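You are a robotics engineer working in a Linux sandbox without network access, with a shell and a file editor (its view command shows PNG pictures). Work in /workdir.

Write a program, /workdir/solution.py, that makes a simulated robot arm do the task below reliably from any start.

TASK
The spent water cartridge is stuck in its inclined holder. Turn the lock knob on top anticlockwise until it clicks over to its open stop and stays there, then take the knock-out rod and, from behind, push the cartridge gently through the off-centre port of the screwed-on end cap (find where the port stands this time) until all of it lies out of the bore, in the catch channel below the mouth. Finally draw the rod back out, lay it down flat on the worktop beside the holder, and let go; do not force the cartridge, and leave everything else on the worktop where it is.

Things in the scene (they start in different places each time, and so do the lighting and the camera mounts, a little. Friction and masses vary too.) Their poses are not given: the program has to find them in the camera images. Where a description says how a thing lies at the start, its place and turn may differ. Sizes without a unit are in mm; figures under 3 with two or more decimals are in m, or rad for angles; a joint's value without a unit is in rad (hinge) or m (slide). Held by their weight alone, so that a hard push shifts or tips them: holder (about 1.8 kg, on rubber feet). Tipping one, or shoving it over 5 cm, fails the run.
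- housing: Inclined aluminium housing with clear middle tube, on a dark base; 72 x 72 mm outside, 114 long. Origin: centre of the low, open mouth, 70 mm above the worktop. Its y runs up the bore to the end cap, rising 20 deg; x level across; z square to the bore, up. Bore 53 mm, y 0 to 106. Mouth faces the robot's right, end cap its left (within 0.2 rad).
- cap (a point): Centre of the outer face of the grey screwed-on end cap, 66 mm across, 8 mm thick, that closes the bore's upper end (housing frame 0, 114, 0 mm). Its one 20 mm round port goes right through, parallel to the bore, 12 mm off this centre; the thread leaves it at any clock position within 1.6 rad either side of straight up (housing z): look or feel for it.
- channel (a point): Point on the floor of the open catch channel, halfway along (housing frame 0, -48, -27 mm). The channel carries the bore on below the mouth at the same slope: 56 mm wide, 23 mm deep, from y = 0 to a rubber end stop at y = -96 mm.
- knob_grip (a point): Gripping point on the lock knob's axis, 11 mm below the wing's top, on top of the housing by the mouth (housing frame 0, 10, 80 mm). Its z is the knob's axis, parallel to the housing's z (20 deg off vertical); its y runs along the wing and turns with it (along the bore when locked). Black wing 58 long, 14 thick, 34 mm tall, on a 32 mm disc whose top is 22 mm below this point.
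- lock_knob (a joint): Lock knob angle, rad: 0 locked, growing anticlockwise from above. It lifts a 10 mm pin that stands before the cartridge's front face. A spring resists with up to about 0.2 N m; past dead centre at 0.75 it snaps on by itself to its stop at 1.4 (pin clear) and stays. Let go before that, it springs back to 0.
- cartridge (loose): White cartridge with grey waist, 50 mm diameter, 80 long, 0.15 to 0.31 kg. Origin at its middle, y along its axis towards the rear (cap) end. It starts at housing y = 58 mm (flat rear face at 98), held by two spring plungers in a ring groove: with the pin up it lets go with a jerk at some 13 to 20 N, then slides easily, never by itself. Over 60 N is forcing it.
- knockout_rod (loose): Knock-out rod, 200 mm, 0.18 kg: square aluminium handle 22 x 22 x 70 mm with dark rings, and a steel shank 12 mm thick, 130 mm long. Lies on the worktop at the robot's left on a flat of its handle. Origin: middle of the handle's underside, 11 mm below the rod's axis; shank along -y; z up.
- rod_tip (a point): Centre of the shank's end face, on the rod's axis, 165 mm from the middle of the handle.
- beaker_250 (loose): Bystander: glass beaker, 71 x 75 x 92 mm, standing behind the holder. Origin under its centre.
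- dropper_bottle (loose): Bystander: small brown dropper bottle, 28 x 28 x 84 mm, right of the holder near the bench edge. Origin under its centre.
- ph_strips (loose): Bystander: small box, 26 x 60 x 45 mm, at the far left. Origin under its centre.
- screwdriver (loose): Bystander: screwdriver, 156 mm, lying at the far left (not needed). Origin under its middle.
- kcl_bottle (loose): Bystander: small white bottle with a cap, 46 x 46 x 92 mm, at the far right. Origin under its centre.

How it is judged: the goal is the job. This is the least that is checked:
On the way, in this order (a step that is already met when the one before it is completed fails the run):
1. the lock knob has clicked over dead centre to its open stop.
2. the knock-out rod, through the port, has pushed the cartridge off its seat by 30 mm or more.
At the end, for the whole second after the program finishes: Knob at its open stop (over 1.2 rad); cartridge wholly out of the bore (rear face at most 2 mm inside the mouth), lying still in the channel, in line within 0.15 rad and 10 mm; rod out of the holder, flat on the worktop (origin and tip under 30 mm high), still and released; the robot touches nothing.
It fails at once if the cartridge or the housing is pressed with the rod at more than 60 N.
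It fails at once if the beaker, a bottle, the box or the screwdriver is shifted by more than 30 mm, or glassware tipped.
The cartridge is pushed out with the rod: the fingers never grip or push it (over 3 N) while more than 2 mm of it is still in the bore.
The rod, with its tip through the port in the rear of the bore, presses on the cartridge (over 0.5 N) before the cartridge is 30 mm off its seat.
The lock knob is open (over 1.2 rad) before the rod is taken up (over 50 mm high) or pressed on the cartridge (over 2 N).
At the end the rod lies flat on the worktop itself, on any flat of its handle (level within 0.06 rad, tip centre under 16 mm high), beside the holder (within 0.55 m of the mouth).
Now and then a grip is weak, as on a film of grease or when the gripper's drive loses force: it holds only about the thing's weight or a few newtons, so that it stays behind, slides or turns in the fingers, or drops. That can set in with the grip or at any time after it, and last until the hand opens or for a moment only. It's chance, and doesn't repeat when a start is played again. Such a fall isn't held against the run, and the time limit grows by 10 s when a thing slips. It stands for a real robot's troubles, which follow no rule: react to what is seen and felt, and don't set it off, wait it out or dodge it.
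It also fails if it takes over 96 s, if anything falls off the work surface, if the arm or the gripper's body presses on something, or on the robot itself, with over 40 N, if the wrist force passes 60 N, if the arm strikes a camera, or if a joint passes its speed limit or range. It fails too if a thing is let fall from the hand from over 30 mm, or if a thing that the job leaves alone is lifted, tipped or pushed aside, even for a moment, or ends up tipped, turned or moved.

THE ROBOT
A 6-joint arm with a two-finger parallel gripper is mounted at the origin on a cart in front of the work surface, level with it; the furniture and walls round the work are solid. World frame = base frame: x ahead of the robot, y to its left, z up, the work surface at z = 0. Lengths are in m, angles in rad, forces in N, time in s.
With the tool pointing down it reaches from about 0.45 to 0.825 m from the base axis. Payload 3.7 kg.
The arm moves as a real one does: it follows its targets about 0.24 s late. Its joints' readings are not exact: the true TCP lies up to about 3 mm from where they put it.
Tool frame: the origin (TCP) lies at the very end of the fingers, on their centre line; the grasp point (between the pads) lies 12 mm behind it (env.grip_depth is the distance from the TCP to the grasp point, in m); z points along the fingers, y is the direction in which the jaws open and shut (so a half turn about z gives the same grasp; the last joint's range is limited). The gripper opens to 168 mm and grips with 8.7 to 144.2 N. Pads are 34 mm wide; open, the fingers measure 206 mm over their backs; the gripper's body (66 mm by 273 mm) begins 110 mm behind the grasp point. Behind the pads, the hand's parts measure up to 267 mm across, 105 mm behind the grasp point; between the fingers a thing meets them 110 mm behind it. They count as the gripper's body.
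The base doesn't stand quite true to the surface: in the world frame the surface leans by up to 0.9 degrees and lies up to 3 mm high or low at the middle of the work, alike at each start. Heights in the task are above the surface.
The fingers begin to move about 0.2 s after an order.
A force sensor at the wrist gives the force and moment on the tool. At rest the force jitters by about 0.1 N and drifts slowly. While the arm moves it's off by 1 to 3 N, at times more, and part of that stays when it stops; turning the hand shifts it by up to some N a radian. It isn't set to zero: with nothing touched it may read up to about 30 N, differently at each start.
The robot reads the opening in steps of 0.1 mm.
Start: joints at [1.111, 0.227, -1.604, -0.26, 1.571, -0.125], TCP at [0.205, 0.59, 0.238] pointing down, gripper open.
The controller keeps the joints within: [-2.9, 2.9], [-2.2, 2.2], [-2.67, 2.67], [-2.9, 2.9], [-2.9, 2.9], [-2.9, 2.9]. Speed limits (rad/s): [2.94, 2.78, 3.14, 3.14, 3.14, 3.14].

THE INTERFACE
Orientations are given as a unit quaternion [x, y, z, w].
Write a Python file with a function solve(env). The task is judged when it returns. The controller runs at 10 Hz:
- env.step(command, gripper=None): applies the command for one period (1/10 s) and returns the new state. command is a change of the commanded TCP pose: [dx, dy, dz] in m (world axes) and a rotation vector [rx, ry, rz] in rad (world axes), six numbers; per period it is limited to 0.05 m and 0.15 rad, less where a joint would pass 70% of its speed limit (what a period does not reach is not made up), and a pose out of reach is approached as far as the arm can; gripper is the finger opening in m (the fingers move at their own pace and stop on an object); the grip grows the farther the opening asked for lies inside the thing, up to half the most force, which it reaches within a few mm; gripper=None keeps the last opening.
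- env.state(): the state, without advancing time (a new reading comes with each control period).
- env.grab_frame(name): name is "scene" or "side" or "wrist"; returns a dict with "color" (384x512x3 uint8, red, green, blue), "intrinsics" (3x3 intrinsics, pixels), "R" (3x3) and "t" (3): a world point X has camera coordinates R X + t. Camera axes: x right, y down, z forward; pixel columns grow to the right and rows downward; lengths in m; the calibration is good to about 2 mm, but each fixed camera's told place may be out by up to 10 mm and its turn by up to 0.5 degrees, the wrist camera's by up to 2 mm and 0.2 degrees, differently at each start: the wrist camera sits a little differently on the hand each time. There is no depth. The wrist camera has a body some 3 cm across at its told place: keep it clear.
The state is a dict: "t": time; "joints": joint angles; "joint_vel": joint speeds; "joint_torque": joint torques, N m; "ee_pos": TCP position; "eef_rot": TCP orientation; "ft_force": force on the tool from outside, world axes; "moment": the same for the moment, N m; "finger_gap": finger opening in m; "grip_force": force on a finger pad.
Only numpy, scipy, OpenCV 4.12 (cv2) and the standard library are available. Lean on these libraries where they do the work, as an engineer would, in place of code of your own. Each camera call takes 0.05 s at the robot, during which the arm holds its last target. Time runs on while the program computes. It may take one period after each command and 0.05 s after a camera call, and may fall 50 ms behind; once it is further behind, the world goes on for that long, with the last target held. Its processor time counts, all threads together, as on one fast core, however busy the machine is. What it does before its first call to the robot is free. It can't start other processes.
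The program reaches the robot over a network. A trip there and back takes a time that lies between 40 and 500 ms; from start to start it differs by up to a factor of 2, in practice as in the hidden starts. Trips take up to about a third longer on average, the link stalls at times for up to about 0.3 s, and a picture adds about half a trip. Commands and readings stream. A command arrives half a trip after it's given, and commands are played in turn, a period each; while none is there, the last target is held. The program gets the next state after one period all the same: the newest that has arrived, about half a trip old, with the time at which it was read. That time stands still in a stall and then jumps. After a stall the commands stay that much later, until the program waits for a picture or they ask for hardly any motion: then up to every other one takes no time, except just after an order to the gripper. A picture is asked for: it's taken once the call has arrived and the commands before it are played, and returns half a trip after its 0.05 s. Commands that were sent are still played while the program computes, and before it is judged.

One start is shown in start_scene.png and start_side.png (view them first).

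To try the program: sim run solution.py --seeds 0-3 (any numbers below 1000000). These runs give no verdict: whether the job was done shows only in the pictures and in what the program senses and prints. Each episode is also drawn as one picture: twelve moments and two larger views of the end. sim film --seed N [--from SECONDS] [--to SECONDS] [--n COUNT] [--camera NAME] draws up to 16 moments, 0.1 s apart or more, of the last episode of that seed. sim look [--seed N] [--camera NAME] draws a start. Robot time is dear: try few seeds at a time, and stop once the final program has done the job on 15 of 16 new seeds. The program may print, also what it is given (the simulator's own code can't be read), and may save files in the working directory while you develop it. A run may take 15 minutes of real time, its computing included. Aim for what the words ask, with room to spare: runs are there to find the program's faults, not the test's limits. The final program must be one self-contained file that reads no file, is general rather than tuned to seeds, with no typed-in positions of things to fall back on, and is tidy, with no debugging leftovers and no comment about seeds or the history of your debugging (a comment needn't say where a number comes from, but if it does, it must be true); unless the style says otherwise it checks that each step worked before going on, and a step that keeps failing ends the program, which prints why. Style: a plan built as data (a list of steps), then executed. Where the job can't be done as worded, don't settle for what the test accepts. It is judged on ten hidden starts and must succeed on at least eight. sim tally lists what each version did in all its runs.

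```bash
cd /workdir; ls -la; sim --help; sim run --help; sim look --help; sim film --help; nproc; python3 -V
```

View /workdir/start_scene.png

View /workdir/start_side.png

```text
total 520
drwxr-xr-x  3 agent agent   4096 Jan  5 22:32 .
drwxr-xr-x 23 root  root    4096 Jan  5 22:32 ..
drwxr-xr-x  2 agent agent   4096 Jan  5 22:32 pics
-rw-r--r--  1 agent agent 248988 Jan  1  1970 start_scene.png
-rw-r--r--  1 agent agent 267737 Jan  1  1970 start_side.png
usage: sim [-h] {run,look,film,tally} ...

positional arguments:
  {run,look,film,tally}

options:
  -h, --help            show this help message and exit
usage: sim run [-h] [--seeds SEEDS] [--film] program

positional arguments:
  program

options:
  -h, --help     show this help message and exit
  --seeds SEEDS
  --film
usage: sim look [-h] [--seed SEED] [--camera CAMERA]

options:
  -h, --help       show this help message and exit
  --seed SEED
  --camera CAMERA
usage: sim film [-h] [--seed SEED] [--from START] [--to STOP] [--n N]
                [--camera CAMERA]

options:
  -h, --help       show this help message and exit
  --seed SEED
  --from START
  --to STOP
  --n N
  --camera CAMERA
4
Python 3.13.15
```

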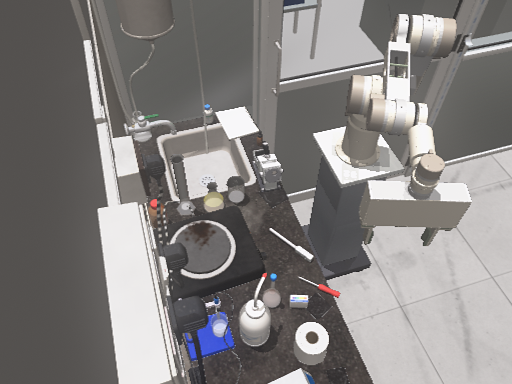

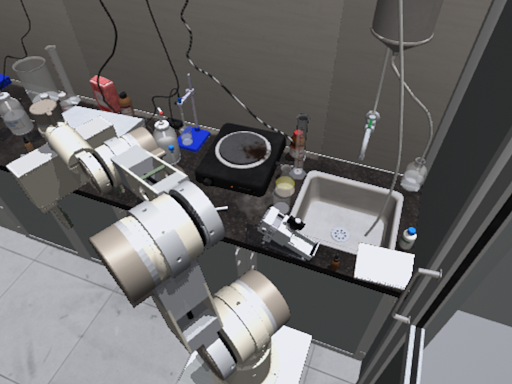

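```bash
cd /workdir; mkdir -p d; cat > p0.py <<'E'
import numpy as np, cv2, pickle, time
def solve(env):
    np.set_printoptions(precision=4,suppress=True)
    print([a for a in dir(env) if not a.startswith('_')])
    s=env.state(); print(s)
    out={'s':s}
    for n in ['scene','side','wrist']:
        f=env.grab_frame(n); out[n]=f
        print(n,f['intrinsics'],f['R'],-f['R'].T@f['t'],env.state()['t'], f.keys())
    pickle.dump(out,open('d/p0_%d.pkl'%int(time.time()*1000),'wb'))
E
sim run p0.py --seeds 0; sim look --seed 0 --camera wrist; ls d pics; python3 -c "import cv2,scipy,matplotlib;print('ok')"
```

```text
seed 0: ran (1.9 s)
  peaks (forces smoothed over 0.04 s; joint_speed as a share of its limit): {'wrist_N': 0.04, 'joint_speed': 0.0}
  printed:
    ['MotionError', 'grab_frame', 'grip_depth', 'state', 'step']
    {'t': 0.0, 'joints': array([ 1.1109,  0.2266, -1.6049, -0.2595,  1.5708, -0.1252]), 'joint_vel': array([ 0.0003, -0.0005, -0.0008, -0.0003, -0.0005, -0.0001]), 'joint_torque': array([  0.1695, -50.1717,  33.4944,  -8.7854,   0.0041,   0.025 ]), 'ee_pos': array([0.2052, 0.5899, 0.238 ]), 'eef_rot': array([ 0.815 ,  0.5794, -0.0005,  0.0003]), 'ft_force': array([  6.3294,  12.2773, -20.5716]), 'moment': array([ 0.3053, -0.383 , -0.1341]), 'grip_force': 0.0, 'finger_gap': 0.168}
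    scene [[450.7734   0.     253.2112]
     [  0.     450.7734 184.6264]
     [  0.       0.       1.    ]] [[-0.9467  0.3219 -0.0109]
     [ 0.2562  0.7322 -0.631 ]
     [-0.1951 -0.6002 -0.7757]] [0.8591 1.1739 1.4539] 0.1417 dict_keys(['color', 'intrinsics', 'R', 't'])
    side [[376.9134   0.     261.0546]
     [  0.     376.9134 192.8838]
     [  0.       0.       1.    ]] [[ 0.325  -0.9453 -0.0269]
     [-0.6981 -0.2206 -0.6812]
     [ 0.638   0.2402 -0.7316]] [-0.3368 -0.1994  1.1117] 0.375 dict_keys(['color', 'intrinsics', 'R', 't'])
    wrist [[296.9194   0.     257.1088]
     [  0.     296.9194 192.9897]
     [  0.       0.       1.    ]] [[ 0.9441 -0.3297  0.0009]
     [-0.32   -0.9155  0.2437]
     [-0.0795 -0.2304 -0.9698]] [0.2122 0.674  0.4581] 0.5583 dict_keys(['color', 'intrinsics', 'R', 't'])
1 run
picture: /workdir/pics/look_1.png
d:
p0_1799188395871.pkl

pics:
look_1.png
Traceback (most recent call last):
  File "<string>", line 1, in <module>
    import cv2,scipy,matplotlib;print('ok')
    ^^^^^^^^^^^^^^^^^^^^^^^^^^^
ModuleNotFoundError: No module named 'matplotlib'
```

```bash
cd /workdir; cat > v.py <<'E'
import pickle,glob,cv2,numpy as np
from scipy.spatial.transform import Rotation as Ro
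np.set_printoptions(precision=4,suppress=True)
d=pickle.load(open(glob.glob('d/p0*')[0],'rb'))
a=cv2.resize(d['scene']['color'][110:330,170:370],None,fx=4,fy=4,interpolation=cv2.INTER_CUBIC)
b=cv2.resize(d['side']['color'][90:310,180:430],None,fx=4,fy=4,interpolation=cv2.INTER_CUBIC)
cv2.imwrite('v.png',np.hstack([a,b])[:,:,::-1])
s=d['s'];R=Ro.from_quat(s['eef_rot']).as_matrix();f=d['wrist']
print(R);print(R.T@(-f['R'].T@f['t']-s['ee_pos']));print(R.T@f['R'].T)
def bp(f,u,v,z):
    c=-f['R'].T@f['t'];r=f['R'].T@np.linalg.solve(f['intrinsics'],[u,v,1]);return c+r*(z-c[2])/r[2]
for n,u,v,z in [('tip',270,230,.01),('handle',311,258,.01),('cap',272,178,.11),('knob',263,151,.15),('beaker',236,195,0),('hotplate',264,275,.03),('hp2',240,207,.03),('edge',337,305,0),('edge',290,200,0),('ph',299,302,.02),('screwd',300,278,0)]: print(n,bp(d['scene'],u,v,z))
E
python3 v.py
```

View /workdir/v.png

View /workdir/pics/look_1.png

```text
[[ 0.3285  0.9445 -0.0005]
 [ 0.9445 -0.3285 -0.0011]
 [-0.0012 -0.0002 -1.    ]]
[ 0.0815 -0.021  -0.2202]
[[-0.0012 -0.9701 -0.2426]
 [ 1.     -0.0014  0.0007]
 [-0.0011 -0.2426  0.9701]]
tip [0.5072 0.2891 0.01  ]
handle [0.4081 0.4522 0.01  ]
cap [0.4414 0.1267 0.11  ]
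knob [0.439  0.0149 0.15  ]
beaker [0.5773 0.0774 0.    ]
hotplate [0.5965 0.4707 0.03  ]
hp2 [0.5861 0.162  0.03  ]
edge [0.394 0.644 0.   ]
edge [0.3788 0.1738 0.    ]
ph [0.5169 0.5997 0.02  ]
screwd [0.4741 0.5089 0.    ]
```

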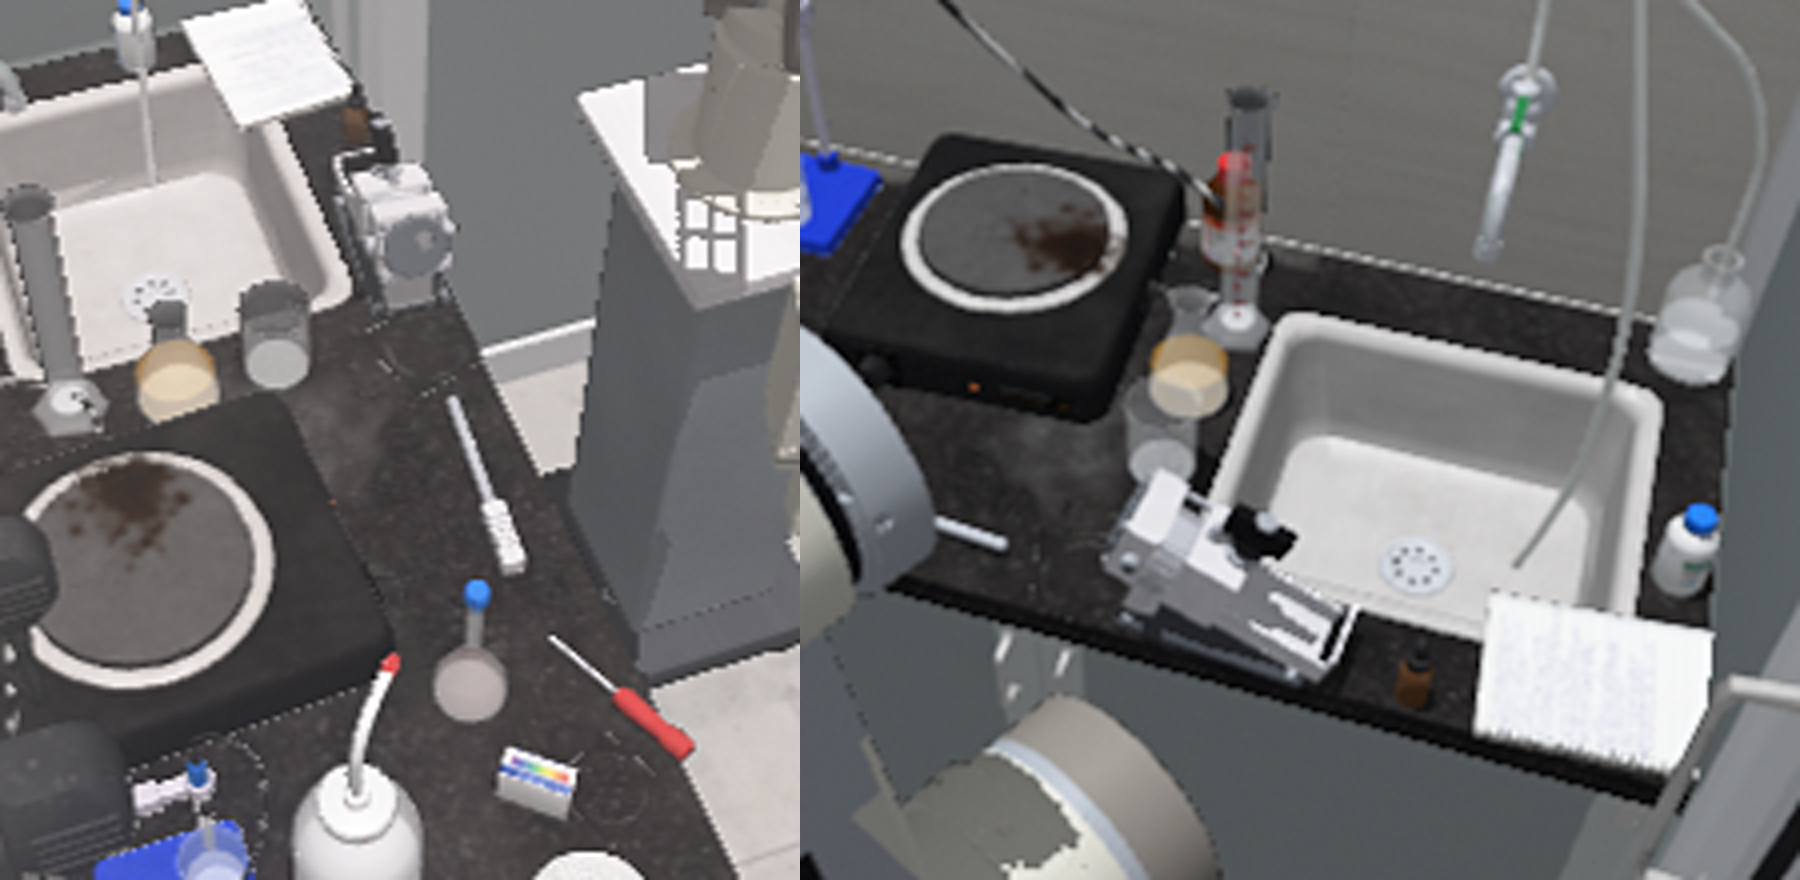

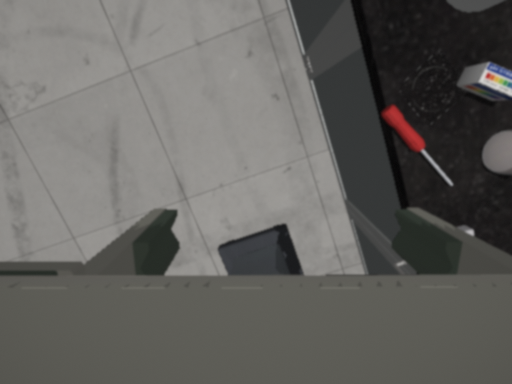

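```bash
cd /workdir; for s in 1 2 3 4 5 6 7 8; do sim look --seed $s --camera scene; done; for s in 1 2 3 4 5 6 7 8; do sim look --seed $s --camera side; done; python3 -c "
import cv2,numpy as np
I=[cv2.imread('pics/look_%d.png'%i) for i in range(2,18)];print(I[0].shape)
C=[cv2.resize(i[120:330,200:360],None,fx=3,fy=3,interpolation=cv2.INTER_CUBIC) for i in I[:8]]
cv2.imwrite('v.png',np.vstack([np.hstack(C[:4]),np.hstack(C[4:])]))
C=[cv2.resize(i[160:290,200:360],None,fx=3,fy=3,interpolation=cv2.INTER_CUBIC) for i in I[8:]]
cv2.imwrite('v2.png',np.vstack([np.hstack(C[:4]),np.hstack(C[4:])]))"
```

View /workdir/v.png

View /workdir/v2.png

```text
picture: /workdir/pics/look_2.png
picture: /workdir/pics/look_3.png
picture: /workdir/pics/look_4.png
picture: /workdir/pics/look_5.png
picture: /workdir/pics/look_6.png
picture: /workdir/pics/look_7.png
picture: /workdir/pics/look_8.png
picture: /workdir/pics/look_9.png
picture: /workdir/pics/look_10.png
picture: /workdir/pics/look_11.png
picture: /workdir/pics/look_12.png
picture: /workdir/pics/look_13.png
picture: /workdir/pics/look_14.png
picture: /workdir/pics/look_15.png
picture: /workdir/pics/look_16.png
picture: /workdir/pics/look_17.png
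(384, 512, 3)
```

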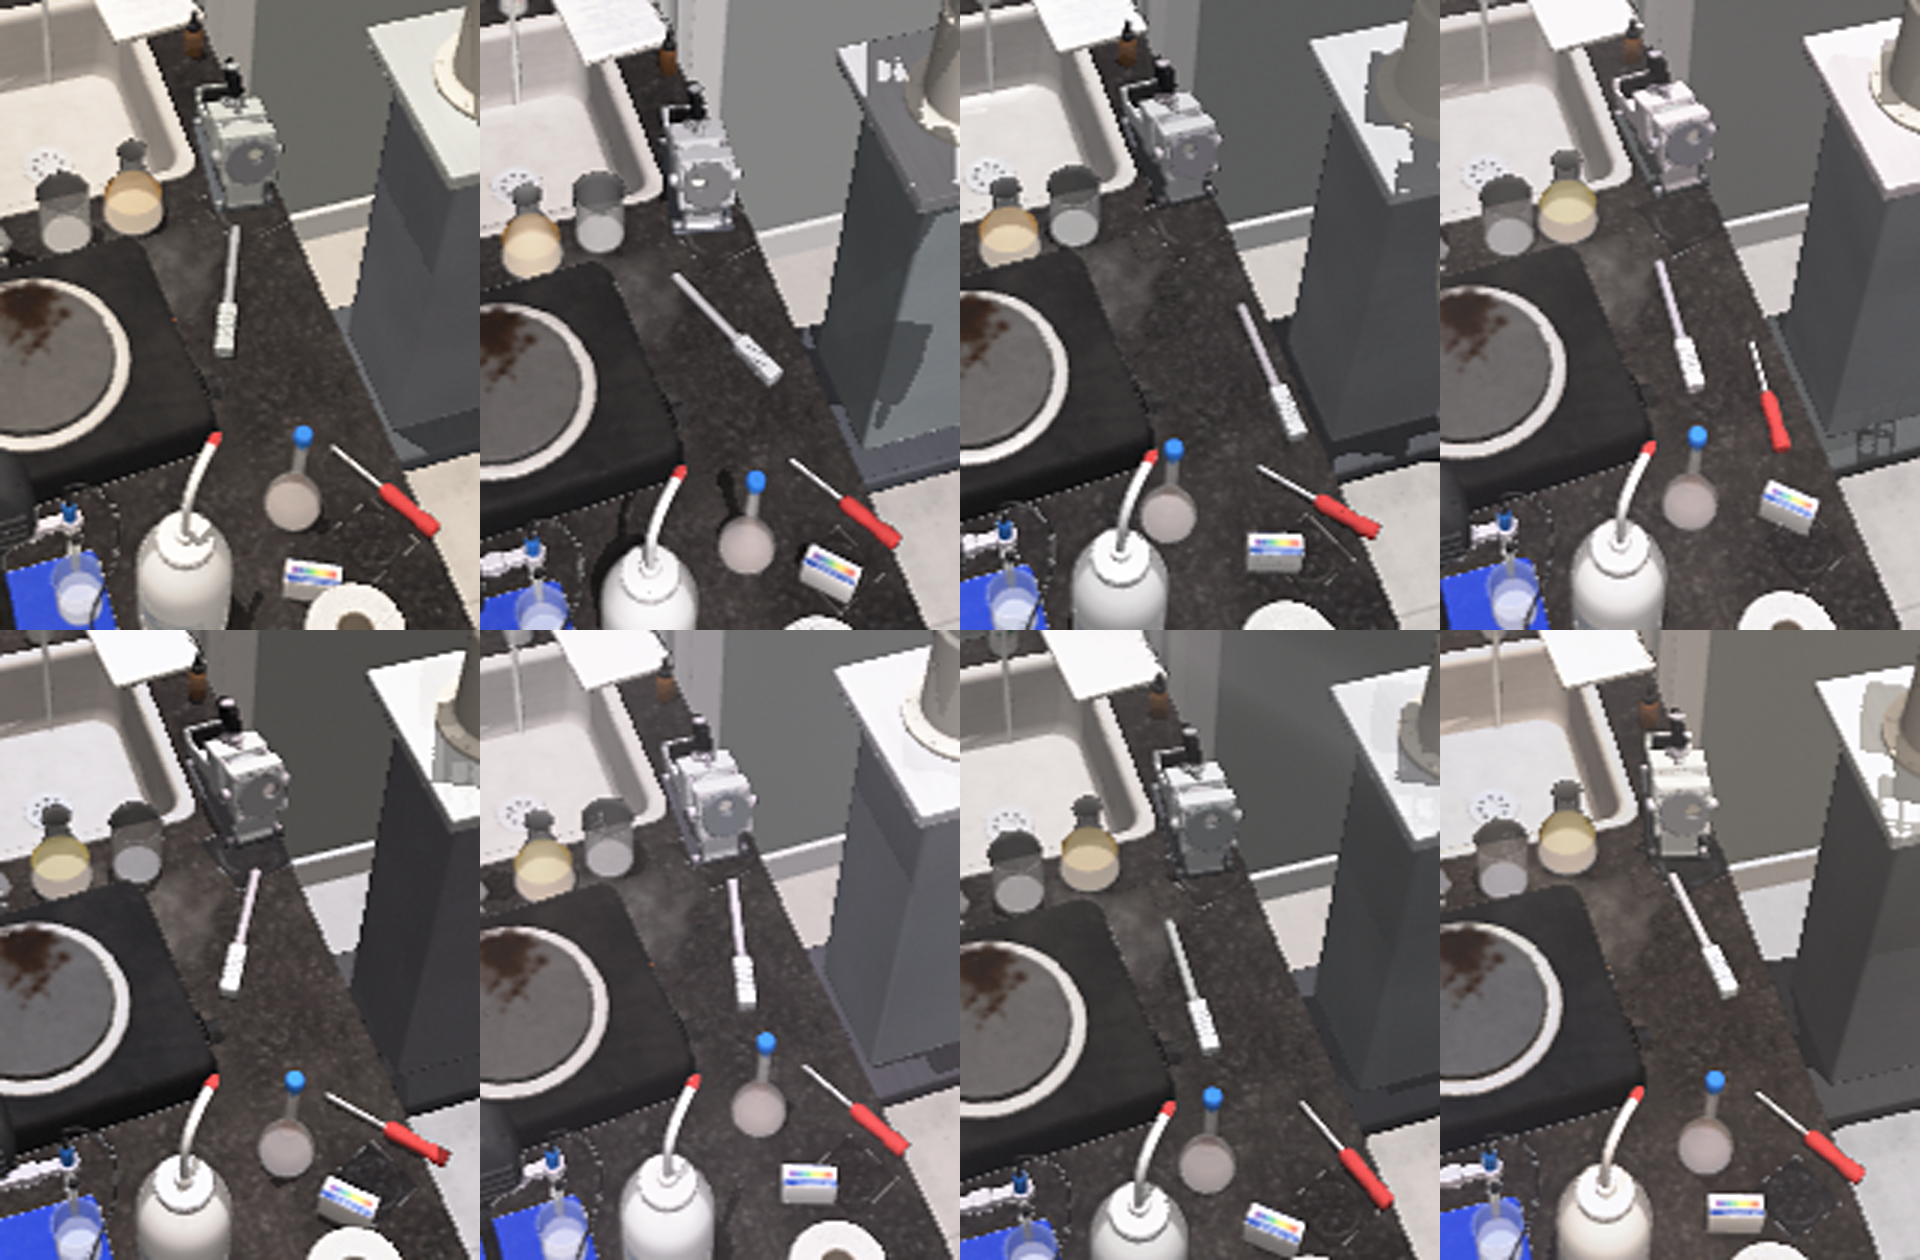

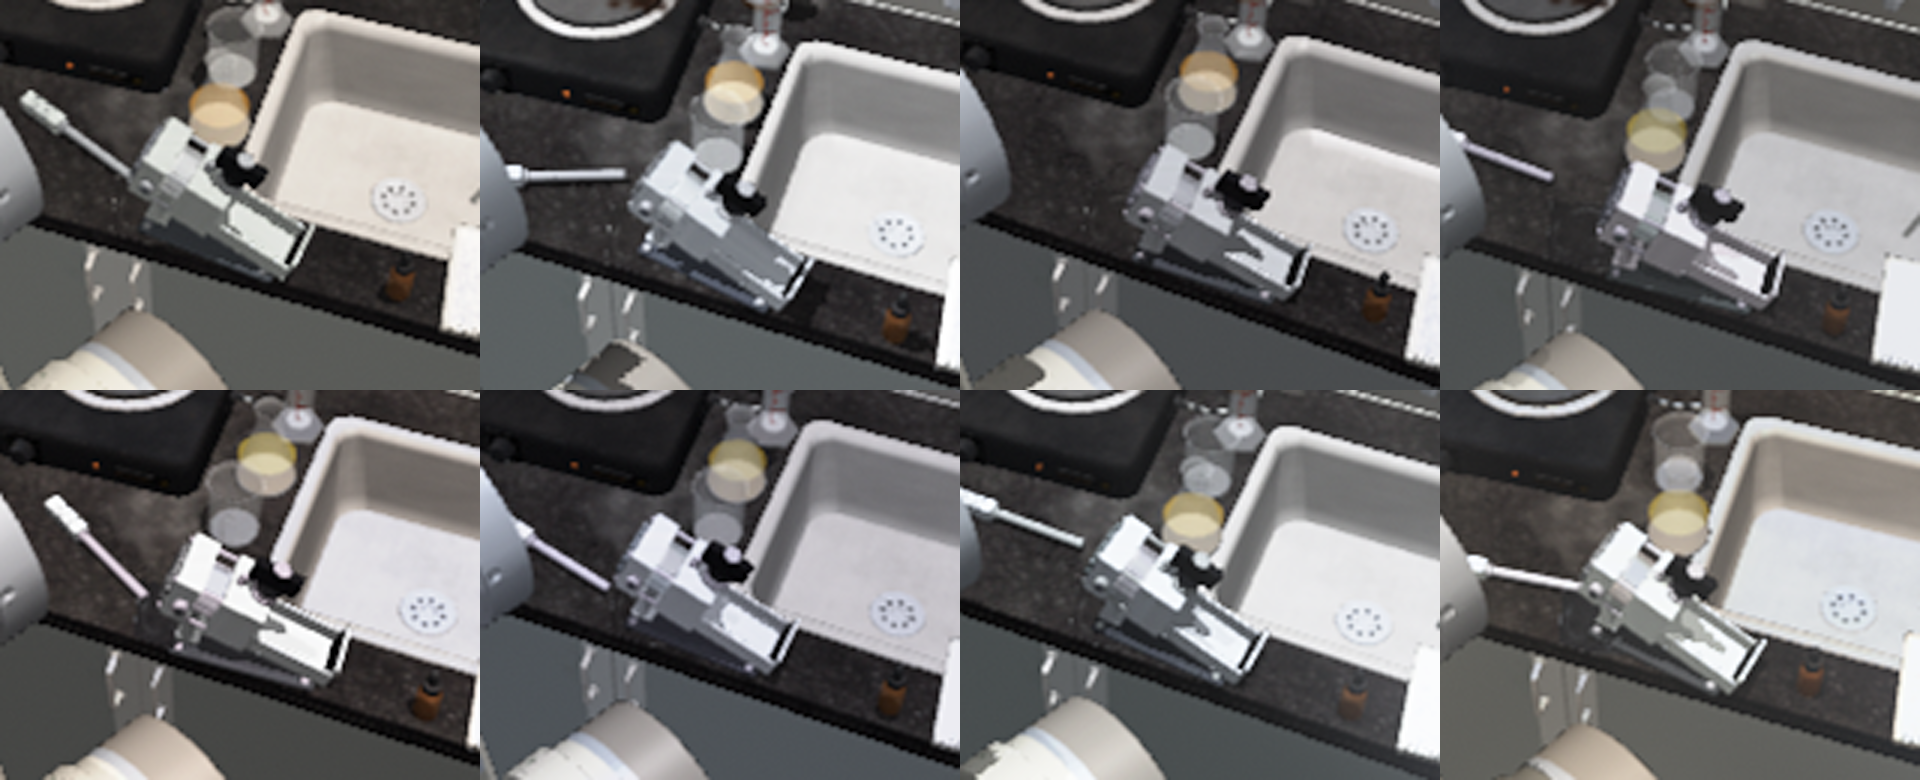

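```bash
cd /workdir; cat > p1.py <<'E'
import numpy as np, cv2, pickle, time
from scipy.spatial.transform import Rotation as Ro
def tool(yaw,tilt):
    # tool x along heading, fingers tilted towards heading
    return Ro.from_euler('z',yaw)*Ro.from_euler('y',-tilt)*Ro.from_euler('x',np.pi)
def solve(env):
    np.set_printoptions(precision=4,suppress=True)
    s=env.state(); log=[]; fr=[]
    c={'p':s['ee_pos'].copy(),'r':Ro.from_quat(s['eef_rot'])}
    def step(p,r):
        s=env.step(np.r_[p-c['p'],(r*c['r'].inv()).as_rotvec()]); c['p']=p;c['r']=r; log.append((p,r.as_quat(),s)); return s
    def move(p,r):
        p0,r0=c['p'],c['r'];p=np.array(p);w=(r*r0.inv()).as_rotvec()
        n=int(max(np.linalg.norm(p-p0)/.02,np.linalg.norm(w)/.08,5))+1
        for i in range(1,n+1):
            u=(1-np.cos(np.pi*i/n))/2; step(p0+u*(p-p0),Ro.from_rotvec(u*w)*r0)
        for i in range(7): s=step(p,r)
        f=env.grab_frame('wrist'); s=env.state(); fr.append((f,s))
        print(s['t'],s['ee_pos']-p,(Ro.from_quat(s['eef_rot'])*r.inv()).as_rotvec(),s['joints'],s['ft_force'])
    fx={n:env.grab_frame(n) for n in ['scene','side']}
    h=-np.pi/2
    move([.46,.38,.22],tool(h,0))
    move([.46,.25,.17],tool(h,.8))
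    move([.46,.23,.14],tool(h,1.0))
    move([.46,.2,.18],tool(h,.5))
    move([.45,.1,.21],tool(h,0))
    move([.44,.02,.22],tool(h,-.35))
    move([.42,.0,.22],tool(0,0))
    move([.42,.03,.22],tool(0,.4))
    move([.46,.03,.22],tool(0,-.4))
    pickle.dump((fx,fr,log),open('d/p1_%d.pkl'%int(time.time()*1000),'wb'))
E
sim run p1.py --seeds 1; cat > v.py <<'E'
import pickle,glob,cv2,numpy as np
fx,fr,log=pickle.load(open(sorted(glob.glob('d/p1*'))[-1],'rb'))
C=[cv2.resize(f['color'][:290],None,fx=1.3,fy=1.3,interpolation=cv2.INTER_CUBIC) for f,s in fr]
cv2.imwrite('v.png',np.vstack([np.hstack(C[i:i+3]) for i in (0,3,6)])[:,:,::-1])
E
python3 v.py; ls pics
```

View /workdir/v.png

```text
seed 1: ran (21.24 s)
  peaks (forces smoothed over 0.04 s; joint_speed as a share of its limit): {'wrist_N': 2.82, 'joint_speed': 0.53}
  printed:
    4.925 [0.0002 0.0004 0.0006] [-0.0012  0.0001  0.0001] [ 0.5603  0.1619 -1.7393 -0.3297  1.5698  2.131 ] [-1.8443 -8.0017 -5.3563]
    6.95 [0.0002 0.0004 0.0007] [-0.0008 -0.0001 -0.0002] [ 0.6834  0.4719 -1.389   0.2872  0.9804  2.4346] [-1.6035 -6.8588 -6.9152]
    8.4917 [0.0002 0.0004 0.0007] [-0.0009 -0.0001 -0.0002] [ 0.7053  0.6421 -1.2538  0.4661  0.8749  2.577 ] [-1.6104 -7.041  -7.3548]
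    10.1333 [0.0001 0.0006 0.0003] [-0.0018  0.0005  0.0004] [ 0.517   0.1524 -1.8121 -0.1286  1.1395  2.1456] [-1.6212 -7.4485 -6.0618]
    11.7667 [0.0001 0.0009 0.0004] [-0.0015  0.0006  0.0011] [ 0.0517 -0.247  -2.1627 -0.3443  1.5693  1.6214] [-1.5281 -8.1407 -5.2528]
    13.325 [0.0002 0.0009 0.0005] [-0.0014  0.0001  0.001 ] [-0.368  -0.3074 -2.1374 -0.1288  1.895   1.1805] [-1.4429 -8.6148 -4.9701]
    16.3917 [0.0002 0.0004 0.0005] [-0.0001 -0.0012 -0.0001] [-0.1859 -0.4074 -2.2362 -0.2592  1.5709 -0.1858] [ -1.1414 -11.5484  -5.2857]
    17.9417 [0.008  0.0008 0.0117] [0.     0.0135 0.    ] [-0.1543 -0.6723 -2.6714 -0.8106  1.6288 -0.1431] [ -1.5232 -11.4144  -5.9685]
    19.8917 [0.0079 0.0009 0.0119] [ 0.0002  0.0127 -0.0001] [-0.0798  0.1615 -1.4978  0.3229  1.5391 -0.0731] [ -0.1792 -11.6219  -5.174 ]
seed 1 drawn, picture: /workdir/pics/film_2_1.png
1 run
film_2_1.png
look_1.png
look_10.png
look_11.png
look_12.png
look_13.png
look_14.png
look_15.png
look_16.png
look_17.png
look_2.png
look_3.png
look_4.png
look_5.png
look_6.png
look_7.png
look_8.png
look_9.png
```

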